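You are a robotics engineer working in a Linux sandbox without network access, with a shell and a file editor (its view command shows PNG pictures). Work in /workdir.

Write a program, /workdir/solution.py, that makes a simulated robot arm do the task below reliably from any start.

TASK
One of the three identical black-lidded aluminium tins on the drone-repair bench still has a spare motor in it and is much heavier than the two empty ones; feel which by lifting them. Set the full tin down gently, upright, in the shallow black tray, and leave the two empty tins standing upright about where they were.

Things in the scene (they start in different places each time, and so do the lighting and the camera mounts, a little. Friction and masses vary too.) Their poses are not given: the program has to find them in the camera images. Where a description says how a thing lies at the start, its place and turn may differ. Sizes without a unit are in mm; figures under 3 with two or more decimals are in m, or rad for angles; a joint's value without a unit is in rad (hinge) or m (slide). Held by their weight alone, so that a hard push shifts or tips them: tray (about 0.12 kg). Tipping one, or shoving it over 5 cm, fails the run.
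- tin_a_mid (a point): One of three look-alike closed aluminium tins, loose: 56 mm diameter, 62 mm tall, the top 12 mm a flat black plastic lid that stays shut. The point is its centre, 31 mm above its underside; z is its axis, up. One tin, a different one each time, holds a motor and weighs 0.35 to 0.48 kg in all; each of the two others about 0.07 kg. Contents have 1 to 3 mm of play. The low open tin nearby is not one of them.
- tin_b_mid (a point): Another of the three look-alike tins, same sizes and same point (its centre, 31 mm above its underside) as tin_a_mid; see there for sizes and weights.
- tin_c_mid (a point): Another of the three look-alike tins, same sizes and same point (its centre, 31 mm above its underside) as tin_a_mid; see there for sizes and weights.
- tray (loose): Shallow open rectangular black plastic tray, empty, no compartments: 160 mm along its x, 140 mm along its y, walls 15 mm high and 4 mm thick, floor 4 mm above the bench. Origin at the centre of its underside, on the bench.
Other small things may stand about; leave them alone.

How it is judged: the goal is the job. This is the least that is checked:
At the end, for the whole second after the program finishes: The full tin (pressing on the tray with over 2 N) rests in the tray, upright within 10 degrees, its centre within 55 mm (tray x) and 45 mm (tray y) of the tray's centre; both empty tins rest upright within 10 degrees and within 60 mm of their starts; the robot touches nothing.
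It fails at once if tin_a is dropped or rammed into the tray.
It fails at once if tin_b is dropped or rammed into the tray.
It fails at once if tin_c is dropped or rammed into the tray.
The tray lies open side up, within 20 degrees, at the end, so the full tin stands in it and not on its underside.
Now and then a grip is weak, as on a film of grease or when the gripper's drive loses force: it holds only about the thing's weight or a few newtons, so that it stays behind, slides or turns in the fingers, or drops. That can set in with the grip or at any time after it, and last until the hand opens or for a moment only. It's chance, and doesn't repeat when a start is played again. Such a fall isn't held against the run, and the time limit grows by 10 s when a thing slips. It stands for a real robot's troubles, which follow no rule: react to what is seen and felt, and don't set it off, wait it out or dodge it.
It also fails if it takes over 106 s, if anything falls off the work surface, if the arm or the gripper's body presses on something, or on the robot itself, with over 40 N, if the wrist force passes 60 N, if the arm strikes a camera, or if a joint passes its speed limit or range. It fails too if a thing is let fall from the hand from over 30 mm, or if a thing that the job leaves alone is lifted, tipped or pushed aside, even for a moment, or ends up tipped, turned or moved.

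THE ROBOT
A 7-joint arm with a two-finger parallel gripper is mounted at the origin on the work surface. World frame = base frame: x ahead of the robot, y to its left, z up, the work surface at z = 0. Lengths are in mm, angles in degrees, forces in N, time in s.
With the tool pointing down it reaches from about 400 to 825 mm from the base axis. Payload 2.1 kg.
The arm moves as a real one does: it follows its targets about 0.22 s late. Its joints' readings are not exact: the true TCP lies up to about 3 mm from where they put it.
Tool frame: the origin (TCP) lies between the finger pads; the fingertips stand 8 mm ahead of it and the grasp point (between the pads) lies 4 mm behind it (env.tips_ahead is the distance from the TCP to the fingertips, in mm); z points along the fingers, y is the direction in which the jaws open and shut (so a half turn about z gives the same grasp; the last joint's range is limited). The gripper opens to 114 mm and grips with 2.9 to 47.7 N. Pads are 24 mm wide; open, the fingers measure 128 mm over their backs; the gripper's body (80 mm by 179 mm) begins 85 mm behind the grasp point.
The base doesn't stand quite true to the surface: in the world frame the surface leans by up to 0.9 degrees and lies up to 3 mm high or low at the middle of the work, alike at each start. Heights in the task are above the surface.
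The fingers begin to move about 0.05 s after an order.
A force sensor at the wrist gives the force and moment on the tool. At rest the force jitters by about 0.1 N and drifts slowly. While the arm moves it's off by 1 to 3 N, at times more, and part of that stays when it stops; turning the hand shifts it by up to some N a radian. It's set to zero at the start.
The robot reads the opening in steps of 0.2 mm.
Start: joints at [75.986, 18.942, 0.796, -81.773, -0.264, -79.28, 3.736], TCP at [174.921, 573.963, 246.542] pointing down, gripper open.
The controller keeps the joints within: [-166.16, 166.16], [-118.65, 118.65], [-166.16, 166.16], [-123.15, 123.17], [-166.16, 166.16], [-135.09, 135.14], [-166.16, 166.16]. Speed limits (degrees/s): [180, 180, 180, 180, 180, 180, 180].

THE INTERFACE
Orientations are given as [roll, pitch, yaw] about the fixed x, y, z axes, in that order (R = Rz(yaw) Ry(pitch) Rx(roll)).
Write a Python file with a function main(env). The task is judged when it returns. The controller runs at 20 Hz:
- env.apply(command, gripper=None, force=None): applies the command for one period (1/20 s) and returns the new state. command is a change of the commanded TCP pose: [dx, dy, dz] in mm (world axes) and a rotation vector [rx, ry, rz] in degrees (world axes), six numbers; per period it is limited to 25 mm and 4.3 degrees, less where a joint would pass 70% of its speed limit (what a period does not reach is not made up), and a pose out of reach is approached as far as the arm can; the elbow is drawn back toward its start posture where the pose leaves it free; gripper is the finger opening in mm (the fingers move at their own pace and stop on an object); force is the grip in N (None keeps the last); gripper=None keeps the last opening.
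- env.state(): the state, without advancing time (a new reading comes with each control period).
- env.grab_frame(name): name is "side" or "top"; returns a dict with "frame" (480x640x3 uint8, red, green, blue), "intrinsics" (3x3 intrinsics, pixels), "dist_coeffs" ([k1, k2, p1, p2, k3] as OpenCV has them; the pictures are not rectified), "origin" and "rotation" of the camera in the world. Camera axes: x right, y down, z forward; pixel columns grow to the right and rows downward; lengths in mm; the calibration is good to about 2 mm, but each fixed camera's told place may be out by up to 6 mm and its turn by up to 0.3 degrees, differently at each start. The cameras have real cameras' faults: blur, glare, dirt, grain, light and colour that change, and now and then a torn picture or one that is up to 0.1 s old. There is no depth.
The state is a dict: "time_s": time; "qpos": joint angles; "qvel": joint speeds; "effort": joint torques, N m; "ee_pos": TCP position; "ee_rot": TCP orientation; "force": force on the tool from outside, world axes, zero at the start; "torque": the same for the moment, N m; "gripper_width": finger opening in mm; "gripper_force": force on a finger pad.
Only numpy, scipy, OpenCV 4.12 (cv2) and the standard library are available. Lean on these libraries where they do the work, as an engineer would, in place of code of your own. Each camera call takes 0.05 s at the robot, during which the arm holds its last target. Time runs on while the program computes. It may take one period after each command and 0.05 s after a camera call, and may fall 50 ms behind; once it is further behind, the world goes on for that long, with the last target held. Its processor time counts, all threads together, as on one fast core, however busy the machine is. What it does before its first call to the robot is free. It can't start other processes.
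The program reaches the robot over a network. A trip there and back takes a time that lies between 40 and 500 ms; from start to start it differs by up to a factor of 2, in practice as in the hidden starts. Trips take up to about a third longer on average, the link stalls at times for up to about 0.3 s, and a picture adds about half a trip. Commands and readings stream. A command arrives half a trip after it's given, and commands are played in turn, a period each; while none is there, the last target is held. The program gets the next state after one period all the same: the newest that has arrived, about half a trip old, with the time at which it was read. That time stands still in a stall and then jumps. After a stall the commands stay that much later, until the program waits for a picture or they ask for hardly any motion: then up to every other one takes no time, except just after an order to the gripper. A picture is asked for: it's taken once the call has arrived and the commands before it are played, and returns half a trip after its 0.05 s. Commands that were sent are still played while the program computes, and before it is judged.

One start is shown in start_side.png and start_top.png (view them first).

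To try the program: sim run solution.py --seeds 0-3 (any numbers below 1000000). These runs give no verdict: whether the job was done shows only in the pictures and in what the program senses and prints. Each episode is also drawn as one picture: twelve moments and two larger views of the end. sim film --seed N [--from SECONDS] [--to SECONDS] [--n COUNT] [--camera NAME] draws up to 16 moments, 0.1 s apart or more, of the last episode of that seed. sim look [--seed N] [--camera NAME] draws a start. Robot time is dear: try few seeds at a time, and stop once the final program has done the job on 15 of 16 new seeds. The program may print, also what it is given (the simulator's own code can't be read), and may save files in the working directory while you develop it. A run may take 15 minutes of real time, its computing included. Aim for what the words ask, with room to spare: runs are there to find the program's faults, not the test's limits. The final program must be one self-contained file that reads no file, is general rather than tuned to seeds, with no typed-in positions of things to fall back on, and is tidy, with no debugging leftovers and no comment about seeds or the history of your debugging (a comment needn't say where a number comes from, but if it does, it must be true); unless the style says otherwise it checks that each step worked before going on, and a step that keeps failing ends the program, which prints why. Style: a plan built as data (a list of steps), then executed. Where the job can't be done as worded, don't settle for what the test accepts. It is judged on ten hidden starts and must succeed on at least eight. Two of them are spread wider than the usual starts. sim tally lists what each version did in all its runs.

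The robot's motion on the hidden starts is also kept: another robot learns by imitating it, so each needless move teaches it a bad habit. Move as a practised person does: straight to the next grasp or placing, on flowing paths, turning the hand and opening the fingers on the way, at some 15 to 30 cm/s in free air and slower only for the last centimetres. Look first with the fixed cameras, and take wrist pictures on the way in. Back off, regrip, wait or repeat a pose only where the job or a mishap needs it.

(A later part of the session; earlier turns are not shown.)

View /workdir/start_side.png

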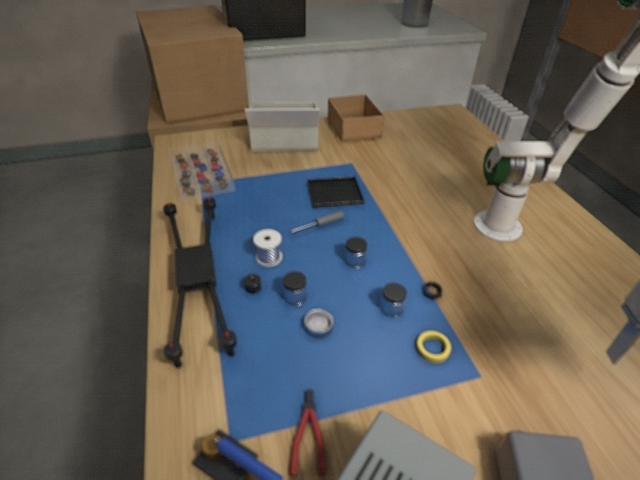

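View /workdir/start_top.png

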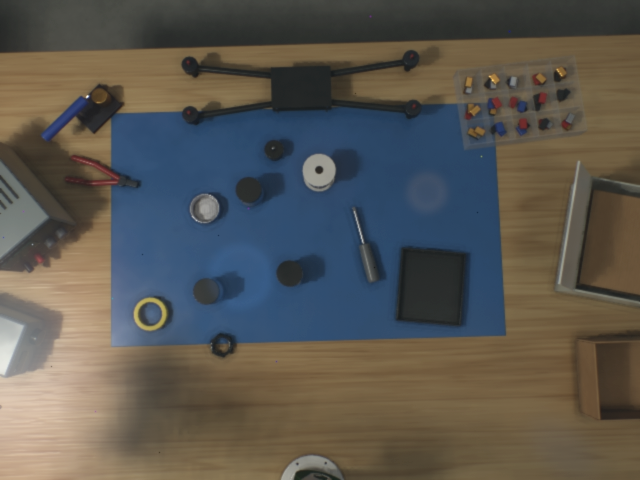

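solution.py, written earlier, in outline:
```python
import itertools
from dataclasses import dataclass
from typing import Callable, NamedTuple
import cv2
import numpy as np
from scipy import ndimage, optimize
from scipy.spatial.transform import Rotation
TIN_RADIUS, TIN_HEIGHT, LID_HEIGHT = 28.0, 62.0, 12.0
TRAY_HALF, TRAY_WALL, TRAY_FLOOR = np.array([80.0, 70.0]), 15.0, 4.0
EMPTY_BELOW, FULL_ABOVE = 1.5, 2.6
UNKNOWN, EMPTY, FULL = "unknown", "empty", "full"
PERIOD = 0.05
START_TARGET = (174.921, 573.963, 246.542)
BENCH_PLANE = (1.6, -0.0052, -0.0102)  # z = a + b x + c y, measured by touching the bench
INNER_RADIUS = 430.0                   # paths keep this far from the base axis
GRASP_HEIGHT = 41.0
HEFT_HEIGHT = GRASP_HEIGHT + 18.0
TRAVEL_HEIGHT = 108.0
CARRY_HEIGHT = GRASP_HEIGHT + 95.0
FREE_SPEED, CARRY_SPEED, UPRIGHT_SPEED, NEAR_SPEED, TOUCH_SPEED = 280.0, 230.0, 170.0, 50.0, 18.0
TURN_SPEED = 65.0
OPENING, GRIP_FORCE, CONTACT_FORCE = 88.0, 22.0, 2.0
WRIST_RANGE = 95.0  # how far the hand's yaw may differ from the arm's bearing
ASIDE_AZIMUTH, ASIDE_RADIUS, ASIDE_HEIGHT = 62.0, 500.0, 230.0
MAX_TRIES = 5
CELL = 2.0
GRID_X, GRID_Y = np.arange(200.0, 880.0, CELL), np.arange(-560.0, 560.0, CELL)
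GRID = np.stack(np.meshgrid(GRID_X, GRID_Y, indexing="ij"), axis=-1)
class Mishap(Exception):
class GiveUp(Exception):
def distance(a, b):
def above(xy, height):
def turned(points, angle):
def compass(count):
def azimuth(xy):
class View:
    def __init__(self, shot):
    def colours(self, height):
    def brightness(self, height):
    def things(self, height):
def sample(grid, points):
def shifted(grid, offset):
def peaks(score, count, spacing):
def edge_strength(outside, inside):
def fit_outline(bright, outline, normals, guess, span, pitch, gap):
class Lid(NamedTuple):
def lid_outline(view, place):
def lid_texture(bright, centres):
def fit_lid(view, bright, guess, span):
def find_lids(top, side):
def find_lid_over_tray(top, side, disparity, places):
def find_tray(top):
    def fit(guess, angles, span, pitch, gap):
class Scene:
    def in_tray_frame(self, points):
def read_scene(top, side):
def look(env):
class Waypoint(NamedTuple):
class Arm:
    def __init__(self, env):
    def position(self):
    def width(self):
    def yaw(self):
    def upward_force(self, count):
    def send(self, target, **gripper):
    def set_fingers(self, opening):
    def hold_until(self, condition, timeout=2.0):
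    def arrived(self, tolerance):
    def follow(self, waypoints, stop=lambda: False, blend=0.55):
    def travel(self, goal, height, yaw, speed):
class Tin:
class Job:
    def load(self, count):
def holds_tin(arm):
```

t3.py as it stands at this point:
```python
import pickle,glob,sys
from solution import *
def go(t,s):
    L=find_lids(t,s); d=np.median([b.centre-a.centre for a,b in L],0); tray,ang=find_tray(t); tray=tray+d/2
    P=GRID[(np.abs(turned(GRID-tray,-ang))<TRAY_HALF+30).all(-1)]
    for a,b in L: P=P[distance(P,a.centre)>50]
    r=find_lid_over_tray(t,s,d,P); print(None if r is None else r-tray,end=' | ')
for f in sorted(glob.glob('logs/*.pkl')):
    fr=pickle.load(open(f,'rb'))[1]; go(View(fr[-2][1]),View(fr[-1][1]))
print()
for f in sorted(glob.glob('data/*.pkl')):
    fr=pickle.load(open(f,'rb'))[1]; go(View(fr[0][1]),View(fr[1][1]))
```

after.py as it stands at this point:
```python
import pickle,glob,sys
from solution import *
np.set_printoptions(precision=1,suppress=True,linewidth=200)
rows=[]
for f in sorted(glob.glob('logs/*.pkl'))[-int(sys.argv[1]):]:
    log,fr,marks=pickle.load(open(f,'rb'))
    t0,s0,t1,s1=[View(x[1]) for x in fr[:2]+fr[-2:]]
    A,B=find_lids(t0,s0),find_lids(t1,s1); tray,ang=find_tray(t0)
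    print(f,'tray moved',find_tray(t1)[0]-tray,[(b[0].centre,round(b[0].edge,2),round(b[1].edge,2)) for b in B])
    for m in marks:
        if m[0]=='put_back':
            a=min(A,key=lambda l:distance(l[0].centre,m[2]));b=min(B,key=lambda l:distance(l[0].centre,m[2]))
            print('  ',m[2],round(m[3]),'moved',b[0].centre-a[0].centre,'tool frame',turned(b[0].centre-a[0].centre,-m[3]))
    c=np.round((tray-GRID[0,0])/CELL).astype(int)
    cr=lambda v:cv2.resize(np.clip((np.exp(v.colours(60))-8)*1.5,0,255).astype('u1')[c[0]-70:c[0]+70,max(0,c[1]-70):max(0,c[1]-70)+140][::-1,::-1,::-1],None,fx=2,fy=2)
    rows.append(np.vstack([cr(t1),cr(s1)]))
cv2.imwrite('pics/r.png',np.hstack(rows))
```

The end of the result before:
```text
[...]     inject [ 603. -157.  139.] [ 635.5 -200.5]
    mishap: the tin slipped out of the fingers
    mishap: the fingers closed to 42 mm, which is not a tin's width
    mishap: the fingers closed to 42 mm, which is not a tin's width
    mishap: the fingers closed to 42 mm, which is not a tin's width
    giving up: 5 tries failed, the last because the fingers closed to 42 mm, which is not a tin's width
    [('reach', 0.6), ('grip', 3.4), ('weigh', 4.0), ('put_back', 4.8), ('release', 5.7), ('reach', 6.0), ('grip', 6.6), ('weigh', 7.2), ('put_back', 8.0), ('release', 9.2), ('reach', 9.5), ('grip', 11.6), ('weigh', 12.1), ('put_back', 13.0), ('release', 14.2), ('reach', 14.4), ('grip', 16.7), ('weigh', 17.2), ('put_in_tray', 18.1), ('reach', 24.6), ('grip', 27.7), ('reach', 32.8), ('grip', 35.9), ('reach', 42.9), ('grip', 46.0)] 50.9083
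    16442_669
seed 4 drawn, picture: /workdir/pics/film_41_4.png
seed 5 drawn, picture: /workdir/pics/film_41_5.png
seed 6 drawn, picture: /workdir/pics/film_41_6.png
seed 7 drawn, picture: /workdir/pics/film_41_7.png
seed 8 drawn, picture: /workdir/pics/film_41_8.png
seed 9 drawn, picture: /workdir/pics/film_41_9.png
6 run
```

```bash
cd /workdir; cat > crop.py <<'E'
import pickle,glob,sys
from solution import *
rows=[]
for f in sorted(glob.glob('logs/*.pkl'))[-int(sys.argv[1]):]:
    log,fr,marks=pickle.load(open(f,'rb'))
    a=fr[2][1]['frame'][100:380,200:560,::-1]; b=fr[3][1]['frame'][130:330,190:447,::-1]
    im=np.hstack([cv2.resize(a,(720,560),interpolation=cv2.INTER_CUBIC),cv2.resize(b,(720,560),interpolation=cv2.INTER_CUBIC)])
    cv2.putText(im,f[5:],(5,25),0,.8,(0,255,255),2); rows.append(im)
if len(rows)%2: rows.append(rows[0]*0)
cv2.imwrite('pics/r.png',np.vstack([np.hstack(rows[i:i+2]) for i in range(0,len(rows),2)]))
E
python crop.py 6
python - <<'E'
import pickle,glob,numpy as np
np.set_printoptions(precision=1,suppress=True,linewidth=200)
def show(n,tags,t0,t1,k=2):
    log,fr,marks=pickle.load(open(f'/workdir/logs/{n}.pkl','rb')); print(n)
    for i,(t,c,kk,s) in enumerate(log):
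        if t0<s['time_s']<t1 and i%k==0: print(t,round(s['time_s'],2),round(c[2]*20),s['ee_pos'][2].round(1),s['force'],round(s['gripper_width'],1),round(s['gripper_force'],1))
show('16215_558',0,14.1,17)
show('16215_507',0,9.2,12.6);show('16215_507',0,14.5,17.5)
show('16442_669',0,3.5,6.2)
E
```

View /workdir/pics/r.png

```text
16215_558
grip 14.14 0 41.3 [ 0.5 -0.9  0.1] 88.0 0.0
grip 14.24 0 40.3 [ 0.6 -0.9  0.2] 88.0 0.0
grip 14.33 0 39.9 [ 0.5 -0.8 -0. ] 81.7 0.0
grip 14.44 0 39.7 [ 0.5 -0.6 -0.1] 68.0 0.0
grip 14.53 0 39.6 [ 0.2  0.5 -0. ] 55.6 4.9
weigh 14.63 0 39.6 [ 0.5 -0.3  0.2] 55.3 22.0
weigh 14.73 21 39.6 [ 0.3 -0.5  0.3] 55.3 22.0
weigh 14.84 79 39.5 [ 0.5 -0.6  0.3] 55.6 7.6
weigh 14.94 69 39.5 [ 0.5 -0.3  0.6] 55.6 7.5
weigh 15.03 11 39.5 [ 0.8 -0.6  0.6] 55.6 7.5
weigh 15.14 0 41.4 [ 1.1 -0.4 -0.6] 55.6 7.5
weigh 15.23 0 46.7 [ 0.7 -0.6 -0.5] 55.8 7.5
weigh 15.34 0 52.5 [ 0.5 -0.9 -0.2] 55.8 7.5
weigh 15.44 0 55.1 [ 0.4 -0.2 -0.9] 55.8 7.5
put_back 15.54 0 56.3 [ 0.3 -0.7 -0.4] 55.8 7.5
put_back 15.64 -10 56.9 [ 0.2 -0.6 -0.4] 55.8 7.5
put_back 15.74 -40 57.1 [ 0.5 -0.7 -0.3] 55.8 7.5
put_back 15.84 -50 57.3 [ 0.6 -0.7 -0.6] 55.8 7.5
put_back 15.94 -46 57.3 [ 0.5 -0.9 -0.5] 55.8 7.5
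put_back 16.03 -27 57.2 [-0.6 -1.2  0.7] 55.8 7.5
put_back 16.13 -15 55.1 [ 0.2 -1.4  1.6] 55.8 7.5
put_back 16.24 -5 49.6 [ 0.4 -1.7  1. ] 55.8 7.5
put_back 16.34 0 44.9 [ 0.5 -1.8  0.4] 55.8 7.5
put_back 16.44 0 41.6 [ 0.9 -1.4  0.9] 55.6 7.5
put_back 16.54 0 39.7 [ 0.9 -1.8  0.6] 55.6 7.5
put_back 16.63 0 38.9 [ 1.1 -1.8  0.6] 55.6 7.5
release 16.74 0 38.4 [ 1.  -1.8  0.7] 55.6 7.5
release 16.83 0 38.3 [ 0.9 -1.5  0.6] 55.4 7.5
release 16.94 0 37.9 [ 0.6 -0.8  0.1] 62.8 0.0
16215_507
reach 9.26 0 42.9 [ 0.  -0.7 -0.9] 88.0 0.0
grip 9.36 0 40.4 [-0.2 -0.7 -0.2] 88.0 0.0
grip 9.46 0 38.8 [-0.2 -0.8 -0.2] 88.0 0.0
grip 9.56 0 37.5 [ 0.  -0.3  0.2] 82.5 0.0
grip 9.66 0 36.4 [-0.1 -0.3  0.2] 70.1 0.0
grip 9.76 0 36.5 [-0.3 -0.1  0. ] 56.8 0.0
grip 9.86 0 36.9 [-0.  -0.3 -0.5] 55.1 22.0
weigh 9.96 4 37.4 [ 0.1 -0.8 -0.3] 55.1 22.0
weigh 10.06 50 37.9 [ 0.1 -0.3 -0.6] 55.1 22.0
weigh 10.16 88 38.1 [-0.  -0.4 -0.7] 55.1 22.0
weigh 10.26 37 38.4 [-0.2 -0.4 -1.1] 55.1 22.0
weigh 10.36 1 40.3 [-0.2 -0.6 -1.1] 55.1 22.0
weigh 10.46 0 44.4 [ 0.2 -0.6 -0.8] 55.1 22.0
weigh 10.56 0 49.7 [-0.2 -0.6  0. ] 55.1 22.0
weigh 10.66 0 53.4 [-0.1 -0.4 -0.2] 55.1 22.0
put_back 10.76 0 55.0 [-0.3 -0.8 -0.7] 55.1 22.0
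put_back 10.86 -10 55.7 [-0.3 -0.7 -0.4] 55.1 22.0
put_back 10.96 -40 56.1 [-0.  -0.4 -0.7] 55.1 22.0
put_back 11.06 -50 56.5 [-0.  -0.3 -0.7] 55.1 22.0
put_back 11.16 -49 56.5 [ 0.1 -0.6 -0.7] 55.1 22.0
put_back 11.26 -34 56.0 [ 0.  -0.8 -0.3] 55.1 22.0
put_back 11.36 -18 53.9 [ 0.1 -0.6 -0.2] 55.1 22.0
put_back 11.46 -8 49.2 [ 0.3 -0.7 -0.9] 55.1 22.0
put_back 11.56 -1 44.1 [-0.3 -0.9 -0.8] 55.1 22.0
put_back 11.66 0 40.2 [ 0.  -0.5 -0.6] 55.1 22.0
put_back 11.76 0 37.7 [-0.  -0.8 -0.5] 55.1 22.0
put_back 11.86 0 36.6 [-0.1 -0.4  0.5] 55.1 22.0
put_back 11.93 12 36.6 [ 0.1 -0.3  2.1] 55.1 22.0
release 12.06 0 36.5 [-0.1 -0.1  5.5] 55.1 22.0
release 12.16 0 36.5 [-0.8 -0.4  8.5] 55.1 22.0
release 12.26 0 36.4 [-1.5 -0.6  8.3] 55.3 10.4
release 12.36 0 34.6 [ 0.  -1.   0.3] 64.5 0.0
reach 12.46 0 34.0 [-0.7 -0.8  0.3] 77.3 0.0
reach 12.56 9 33.8 [-0.1 -0.5 -0. ] 86.5 0.0
16215_507
reach 14.56 0 44.3 [ 0.1 -0.4 -0.7] 88.0 0.0
grip 14.66 0 41.8 [-0.3 -0.4 -0.5] 88.0 0.0
grip 14.76 0 40.8 [ 0.1 -0.6 -0.3] 88.0 0.0
grip 14.86 0 40.4 [ 0.1 -0.9  0.1] 87.8 0.0
grip 14.96 0 40.1 [ 0.3 -1.  -0.2] 78.7 0.0
grip 15.06 0 39.9 [ 0.  -0.8 -0.2] 65.6 0.0
grip 15.16 0 39.8 [-0.1 -1.   0.9] 55.1 22.0
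weigh 15.22 0 39.8 [-0.  -0.7  1.3] 55.1 22.0
weigh 15.36 21 39.7 [-0.9 -0.3  3.1] 55.1 22.0
weigh 15.46 79 39.7 [-1.1 -0.2  5.2] 55.1 22.0
weigh 15.56 69 39.7 [-1.5 -0.3  6.5] 55.1 22.0
weigh 15.66 11 39.7 [-1.3 -0.6  5.4] 55.1 22.0
weigh 15.76 0 39.8 [-0.1 -0.8 -3.5] 55.1 22.0
weigh 15.86 0 42.8 [ 0.8 -0.2 -3.3] 55.1 22.0
weigh 15.96 0 48.2 [-2.1 -1.1 -2.6] 55.1 22.0
weigh 16.06 0 53.0 [-0.5 -1.2 -3.1] 55.1 22.0
weigh 16.16 0 55.8 [ 0.3 -0.4 -3.1] 55.1 22.0
put_in_tray 16.26 0 56.8 [ 0.1 -0.4 -3.7] 55.1 22.0
put_in_tray 16.36 9 57.3 [-0.  -0.6 -3.7] 55.1 22.0
put_in_tray 16.46 53 57.5 [-0.2 -0.7 -3.6] 55.1 22.0
put_in_tray 16.56 117 57.7 [-0.  -0.6 -3.4] 55.1 22.0
put_in_tray 16.66 161 57.9 [ 0.1 -0.7 -3.4] 55.1 22.0
put_in_tray 16.76 169 58.7 [ 0.1 -0.5 -4.2] 55.1 22.0
put_in_tray 16.86 146 62.2 [ 0.1 -1.  -4.2] 55.1 22.0
put_in_tray 16.96 88 70.3 [-0.1 -0.7 -3.9] 55.1 22.0
put_in_tray 17.06 29 82.9 [ 0.3 -0.4 -4.2] 55.1 22.0
put_in_tray 17.16 4 97.9 [ 0.  -1.3 -2.4] 55.1 22.0
put_in_tray 17.26 2 112.4 [ 0.2 -0.9 -3. ] 55.1 22.0
put_in_tray 17.36 2 123.6 [ 0.3  0.4 -2.5] 55.1 22.0
put_in_tray 17.46 2 130.2 [ 0.  -0.9 -4.1] 55.1 22.0
16442_669
grip 3.59 0 39.4 [-0.2 -0.6 -0.4] 88.0 0.0
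grip 3.69 0 38.7 [-0.5 -0.6 -0.3] 82.5 0.0
grip 3.79 0 38.3 [-0.4 -0.7 -0.2] 70.1 0.0
grip 3.89 0 38.0 [-0.4 -0.9 -0.2] 56.8 0.1
grip 3.99 0 37.9 [-0.3 -0.5  2.6] 55.1 22.0
weigh 4.09 4 37.9 [-0.4 -0.4  5.3] 55.1 22.0
weigh 4.19 50 37.9 [-0.3 -0.2  4.3] 55.1 22.0
weigh 4.29 88 37.9 [-0.4 -0.2  4.4] 55.1 22.0
weigh 4.39 37 38.0 [-0.4 -0.6 -1.1] 55.1 22.0
weigh 4.49 1 40.6 [-0.2 -0.2 -0.7] 55.1 22.0
weigh 4.59 0 45.8 [-0.7 -0.6 -0.7] 55.1 22.0
weigh 4.69 0 51.0 [-0.4 -1.1 -0.6] 55.1 16.4
weigh 4.79 0 53.9 [ 0.1 -0.4 -0.5] 55.8 5.4
put_back 4.89 0 55.0 [-0.6 -0.2 -0.6] 55.4 22.0
put_back 4.99 -10 55.5 [-0.6 -0.4 -0.9] 55.4 22.0
put_back 5.09 -40 55.8 [-0.4 -0.6 -0.8] 55.4 22.0
put_back 5.19 -50 55.9 [-0.7 -0.6 -0.8] 55.4 22.0
put_back 5.29 -47 55.7 [-0.6 -0.7 -0.8] 55.4 22.0
put_back 5.39 -28 55.0 [-0.1 -0.6 -0.5] 55.4 22.0
put_back 5.49 -16 50.8 [-1.1 -0.8 -1.1] 55.4 22.0
put_back 5.59 -5 45.8 [-0.5 -1.  -0.8] 55.4 22.0
put_back 5.69 0 43.4 [-0.8  0.  12. ] 55.4 22.0
release 5.79 0 43.2 [-3.7 -0.1 21.1] 55.4 22.0
release 5.89 0 43.2 [-5.5 -0.9 24.1] 55.4 22.0
release 5.99 0 40.9 [ 0.6 -1.1 -0.2] 60.8 0.0
reach 6.09 0 40.6 [-0.4 -0.6  0.7] 73.3 0.0
reach 6.19 -4 40.5 [-0.5 -0.4 -0.4] 85.2 0.0
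```

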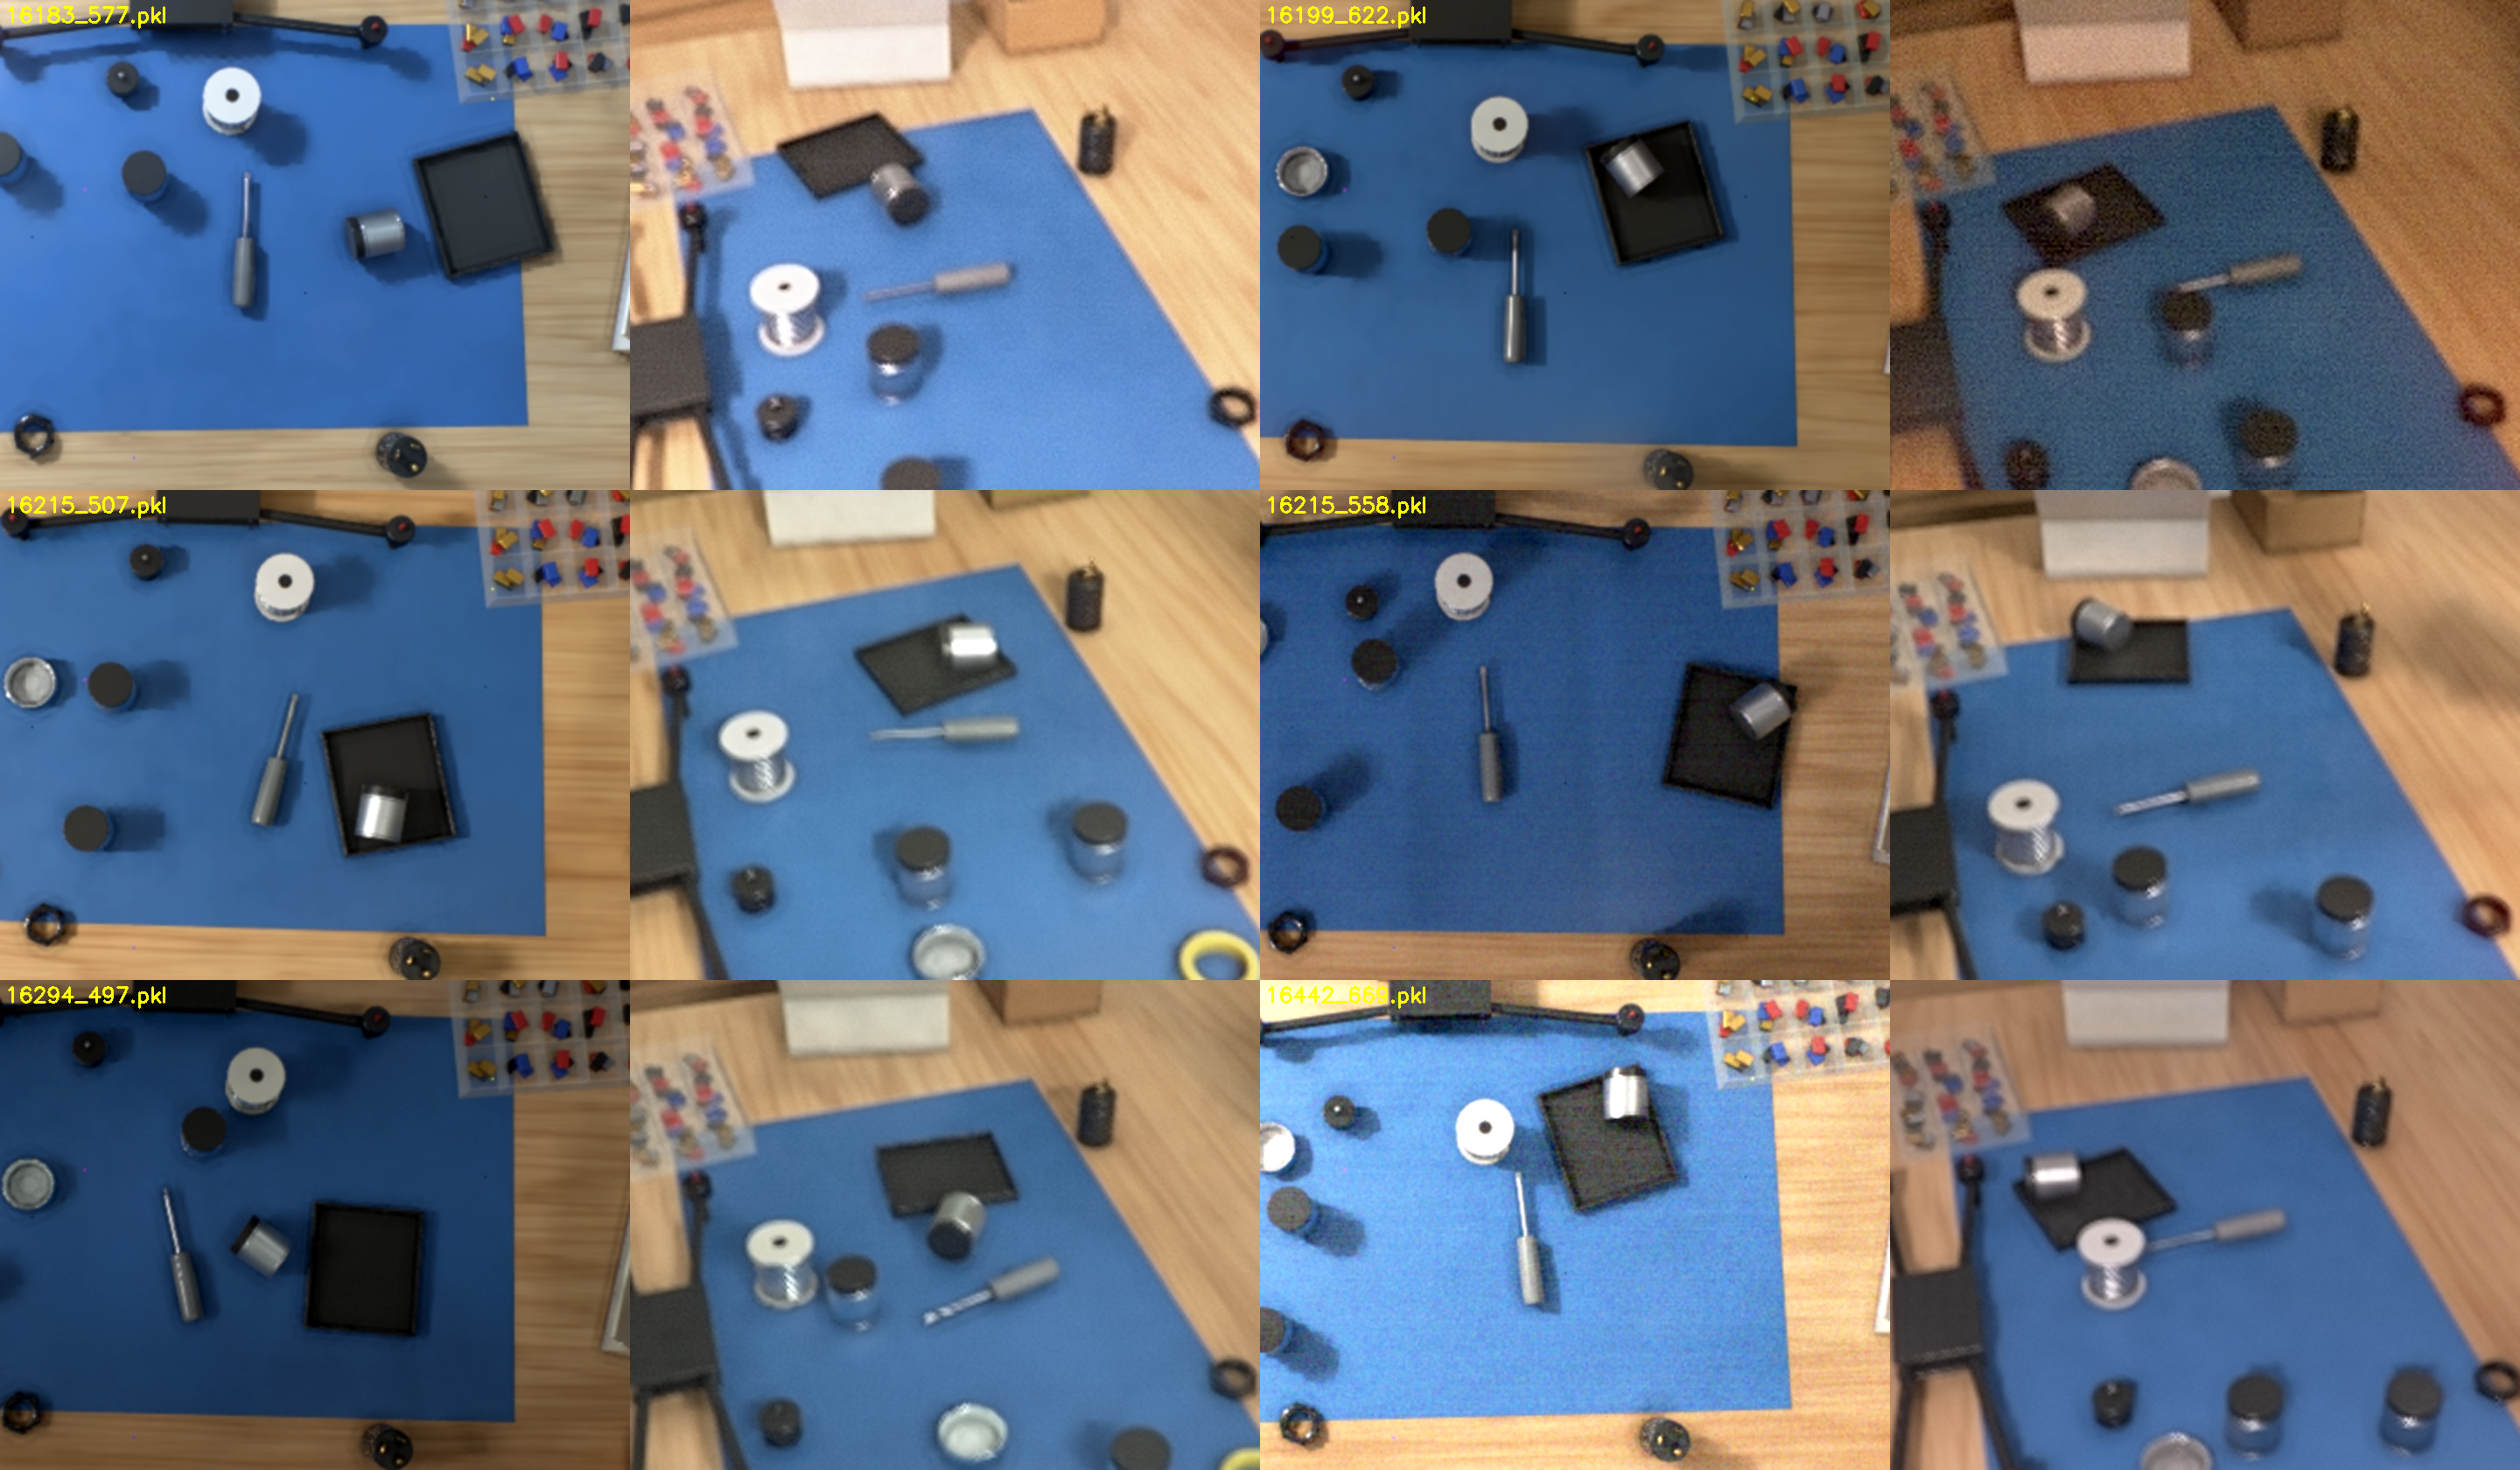

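```bash
cd /workdir; cat > t3.py <<'E'
import pickle,glob,sys
from solution import *
np.set_printoptions(precision=2,suppress=True)
def go(t,s):
    L=find_lids(t,s); d=np.median([b.centre-a.centre for a,b in L],0); tray,ang=find_tray(t); tray=tray+d/2
    places=GRID[(np.abs(turned(GRID-tray,-ang))<TRAY_HALF+45).all(-1)]
    R=[]
    for view, shift in ((t, -d / 2), (s, d / 2)):
        bright = view.brightness(60)
        outline, normals = lid_outline(view, places.mean(axis=0))
        edge = (places + shift)[:, None] + outline
        contrast = np.abs(sample(bright, edge + 3 * normals) - sample(bright, edge - 3 * normals))
        R+=[np.tanh(contrast / 0.12).mean(axis=1), lid_texture(bright, places + shift)]
    R=np.array(R); r=R[0]+R[2]-3*R[1]-3*R[3]; i=r.argmax()
    print(len(L),r[i].round(2),R[:,i],places[i]-tray,tray,ang)
for f in sorted(glob.glob('logs/*.pkl')):
    fr=pickle.load(open(f,'rb'))[1]
    for k in range(2,len(fr),2): print(f,end=' ');go(View(fr[k][1]),View(fr[k+1][1]))
E
python t3.py;  python - <<'E'
import pickle,numpy as np
log,fr,marks=pickle.load(open('/workdir/logs/16442_669.pkl','rb')); print(marks[-6:])
log,fr,marks=pickle.load(open('/workdir/logs/16215_507.pkl','rb')); print([(t,s['time_s'],s['force'].round()) for t,c,k,s in log if np.linalg.norm(s['force'])>12])
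E
```

```text
logs/15899_434.pkl 2 1.42 [0.85 0.03 0.87 0.07] [-0.38  5.62] [ 434.38 -309.62] 16
logs/15901_613.pkl 2 1.4 [0.88 0.05 0.77 0.03] [0.5  0.75] [ 613.5  -142.75] 6
logs/15902_469.pkl 2 1.47 [0.78 0.02 0.86 0.04] [-1.    9.12] [ 471.   -157.12] 172
logs/15910_497.pkl 2 1.38 [0.87 0.02 0.76 0.06] [ 2.75 -2.62] [ 497.25 -335.38] 10
logs/16183_577.pkl 2 0.71 [0.51 0.03 0.43 0.05] [28.12 55.62] [ 583.88 -385.62] 14
logs/16183_577.pkl 2 0.7 [0.55 0.03 0.34 0.04] [26.12 59.62] [ 583.88 -385.62] 14
logs/16183_577.pkl 2 0.69 [0.56 0.04 0.3  0.01] [108.25   5.5 ] [ 585.75 -385.5 ] 12
logs/16183_577.pkl 2 0.7 [0.54 0.03 0.31 0.02] [106.12   5.5 ] [ 583.88 -385.5 ] 14
logs/16199_622.pkl 2 0.83 [0.83 0.12 0.45 0.03] [ 49.5  -18.88] [ 624.5  -253.12] 14
logs/16199_622.pkl 2 0.84 [0.71 0.09 0.48 0.03] [-34.38 -43.  ] [ 624.38 -253.  ] 16
logs/16199_622.pkl 2 0.92 [0.53 0.05 0.77 0.08] [ 61.75 111.25] [ 624.25 -253.25] 16
logs/16199_622.pkl 2 0.8 [0.71 0.1  0.46 0.03] [-34.38 -43.12] [ 624.38 -252.88] 14
logs/16215_507.pkl 2 0.79 [0.56 0.03 0.49 0.06] [29.12 39.  ] [ 494.88 -235.  ] 12
logs/16215_507.pkl 2 0.8 [0.55 0.02 0.51 0.07] [27.12 38.88] [ 494.88 -234.88] 12
logs/16215_507.pkl 2 0.78 [0.57 0.03 0.5  0.07] [29.12 38.88] [ 494.88 -234.88] 12
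logs/16215_507.pkl 2 0.81 [0.56 0.02 0.5  0.06] [29.12 39.  ] [ 494.88 -235.  ] 12
logs/16215_558.pkl 2 0.88 [0.73 0.07 0.63 0.09] [-45.    56.62] [ 563.   -370.62] 166
logs/16215_558.pkl 2 0.85 [0.33 0.02 0.79 0.07] [ 63.25 102.62] [ 562.75 -370.62] 168
logs/16215_558.pkl 2 0.89 [0.69 0.04 0.63 0.1 ] [-45.    52.62] [ 563.   -370.62] 168
logs/16215_558.pkl 2 0.88 [0.69 0.05 0.66 0.1 ] [-44.75  56.62] [ 562.75 -370.62] 166
logs/16294_497.pkl 2 0.85 [0.52 0.06 0.7  0.06] [-32.88 106.38] [ 496.88 -244.38] -4
logs/16294_497.pkl 2 0.83 [0.53 0.07 0.69 0.06] [-32.88 106.38] [ 496.88 -244.38] -4
logs/16294_497.pkl 2 0.85 [0.53 0.07 0.7  0.06] [-30.88 106.38] [ 494.88 -244.38] -4
logs/16294_497.pkl 2 0.82 [0.53 0.07 0.69 0.06] [-33.   106.38] [ 497.   -244.38] -4
logs/16442_669.pkl 2 1.16 [0.71 0.03 0.59 0.02] [-33.12 107.25] [ 669.12 -211.25] 14
logs/16442_669.pkl 2 1.12 [0.7  0.03 0.58 0.02] [-33.   109.38] [ 669.   -213.38] 14
logs/16442_669.pkl 2 1.09 [0.68 0.04 0.6  0.02] [-33.25 109.5 ] [ 669.25 -213.5 ] 14
logs/16442_669.pkl 2 1.09 [0.67 0.03 0.58 0.02] [-33.25 109.5 ] [ 669.25 -211.5 ] 14
logs/16442_669.pkl 2 1.11 [0.69 0.04 0.58 0.02] [-33.  109.5] [ 669.  -211.5] 14
logs/16442_669.pkl 2 1.16 [0.73 0.03 0.59 0.02] [-33.25 107.5 ] [ 669.25 -211.5 ] 14
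logs/16442_669.pkl 2 1.12 [0.69 0.03 0.58 0.02] [-33.25 107.5 ] [ 669.25 -211.5 ] 14
[('reach', 24.6, array([ 636., -104.]), np.float64(50.713072487503005)), ('grip', 27.7, array([ 636., -104.]), np.float64(50.713072487503005)), ('reach', 32.8, array([ 636., -104.]), np.float64(50.713072487503005)), ('grip', 35.9, array([ 636., -104.]), np.float64(50.713072487503005)), ('reach', 42.9, array([ 636., -102.]), np.float64(50.888642955216)), ('grip', 46.0, array([ 636., -102.]), np.float64(50.888642955216))]
[('put_in_tray', 18.7083, array([-1.,  3., 20.])), ('put_in_tray', 18.7583, array([ 0.,  1., 25.])), ('put_in_tray', 18.8083, array([ 4.,  1., 20.])), ('put_in_tray', 18.8583, array([ 4.,  2., 28.])), ('put_in_tray', 18.9083, array([ 5., -1., 28.])), ('put_in_tray', 18.9583, array([ 5., -0., 29.])), ('put_in_tray', 19.0083, array([ 7., -4., 21.]))]
```

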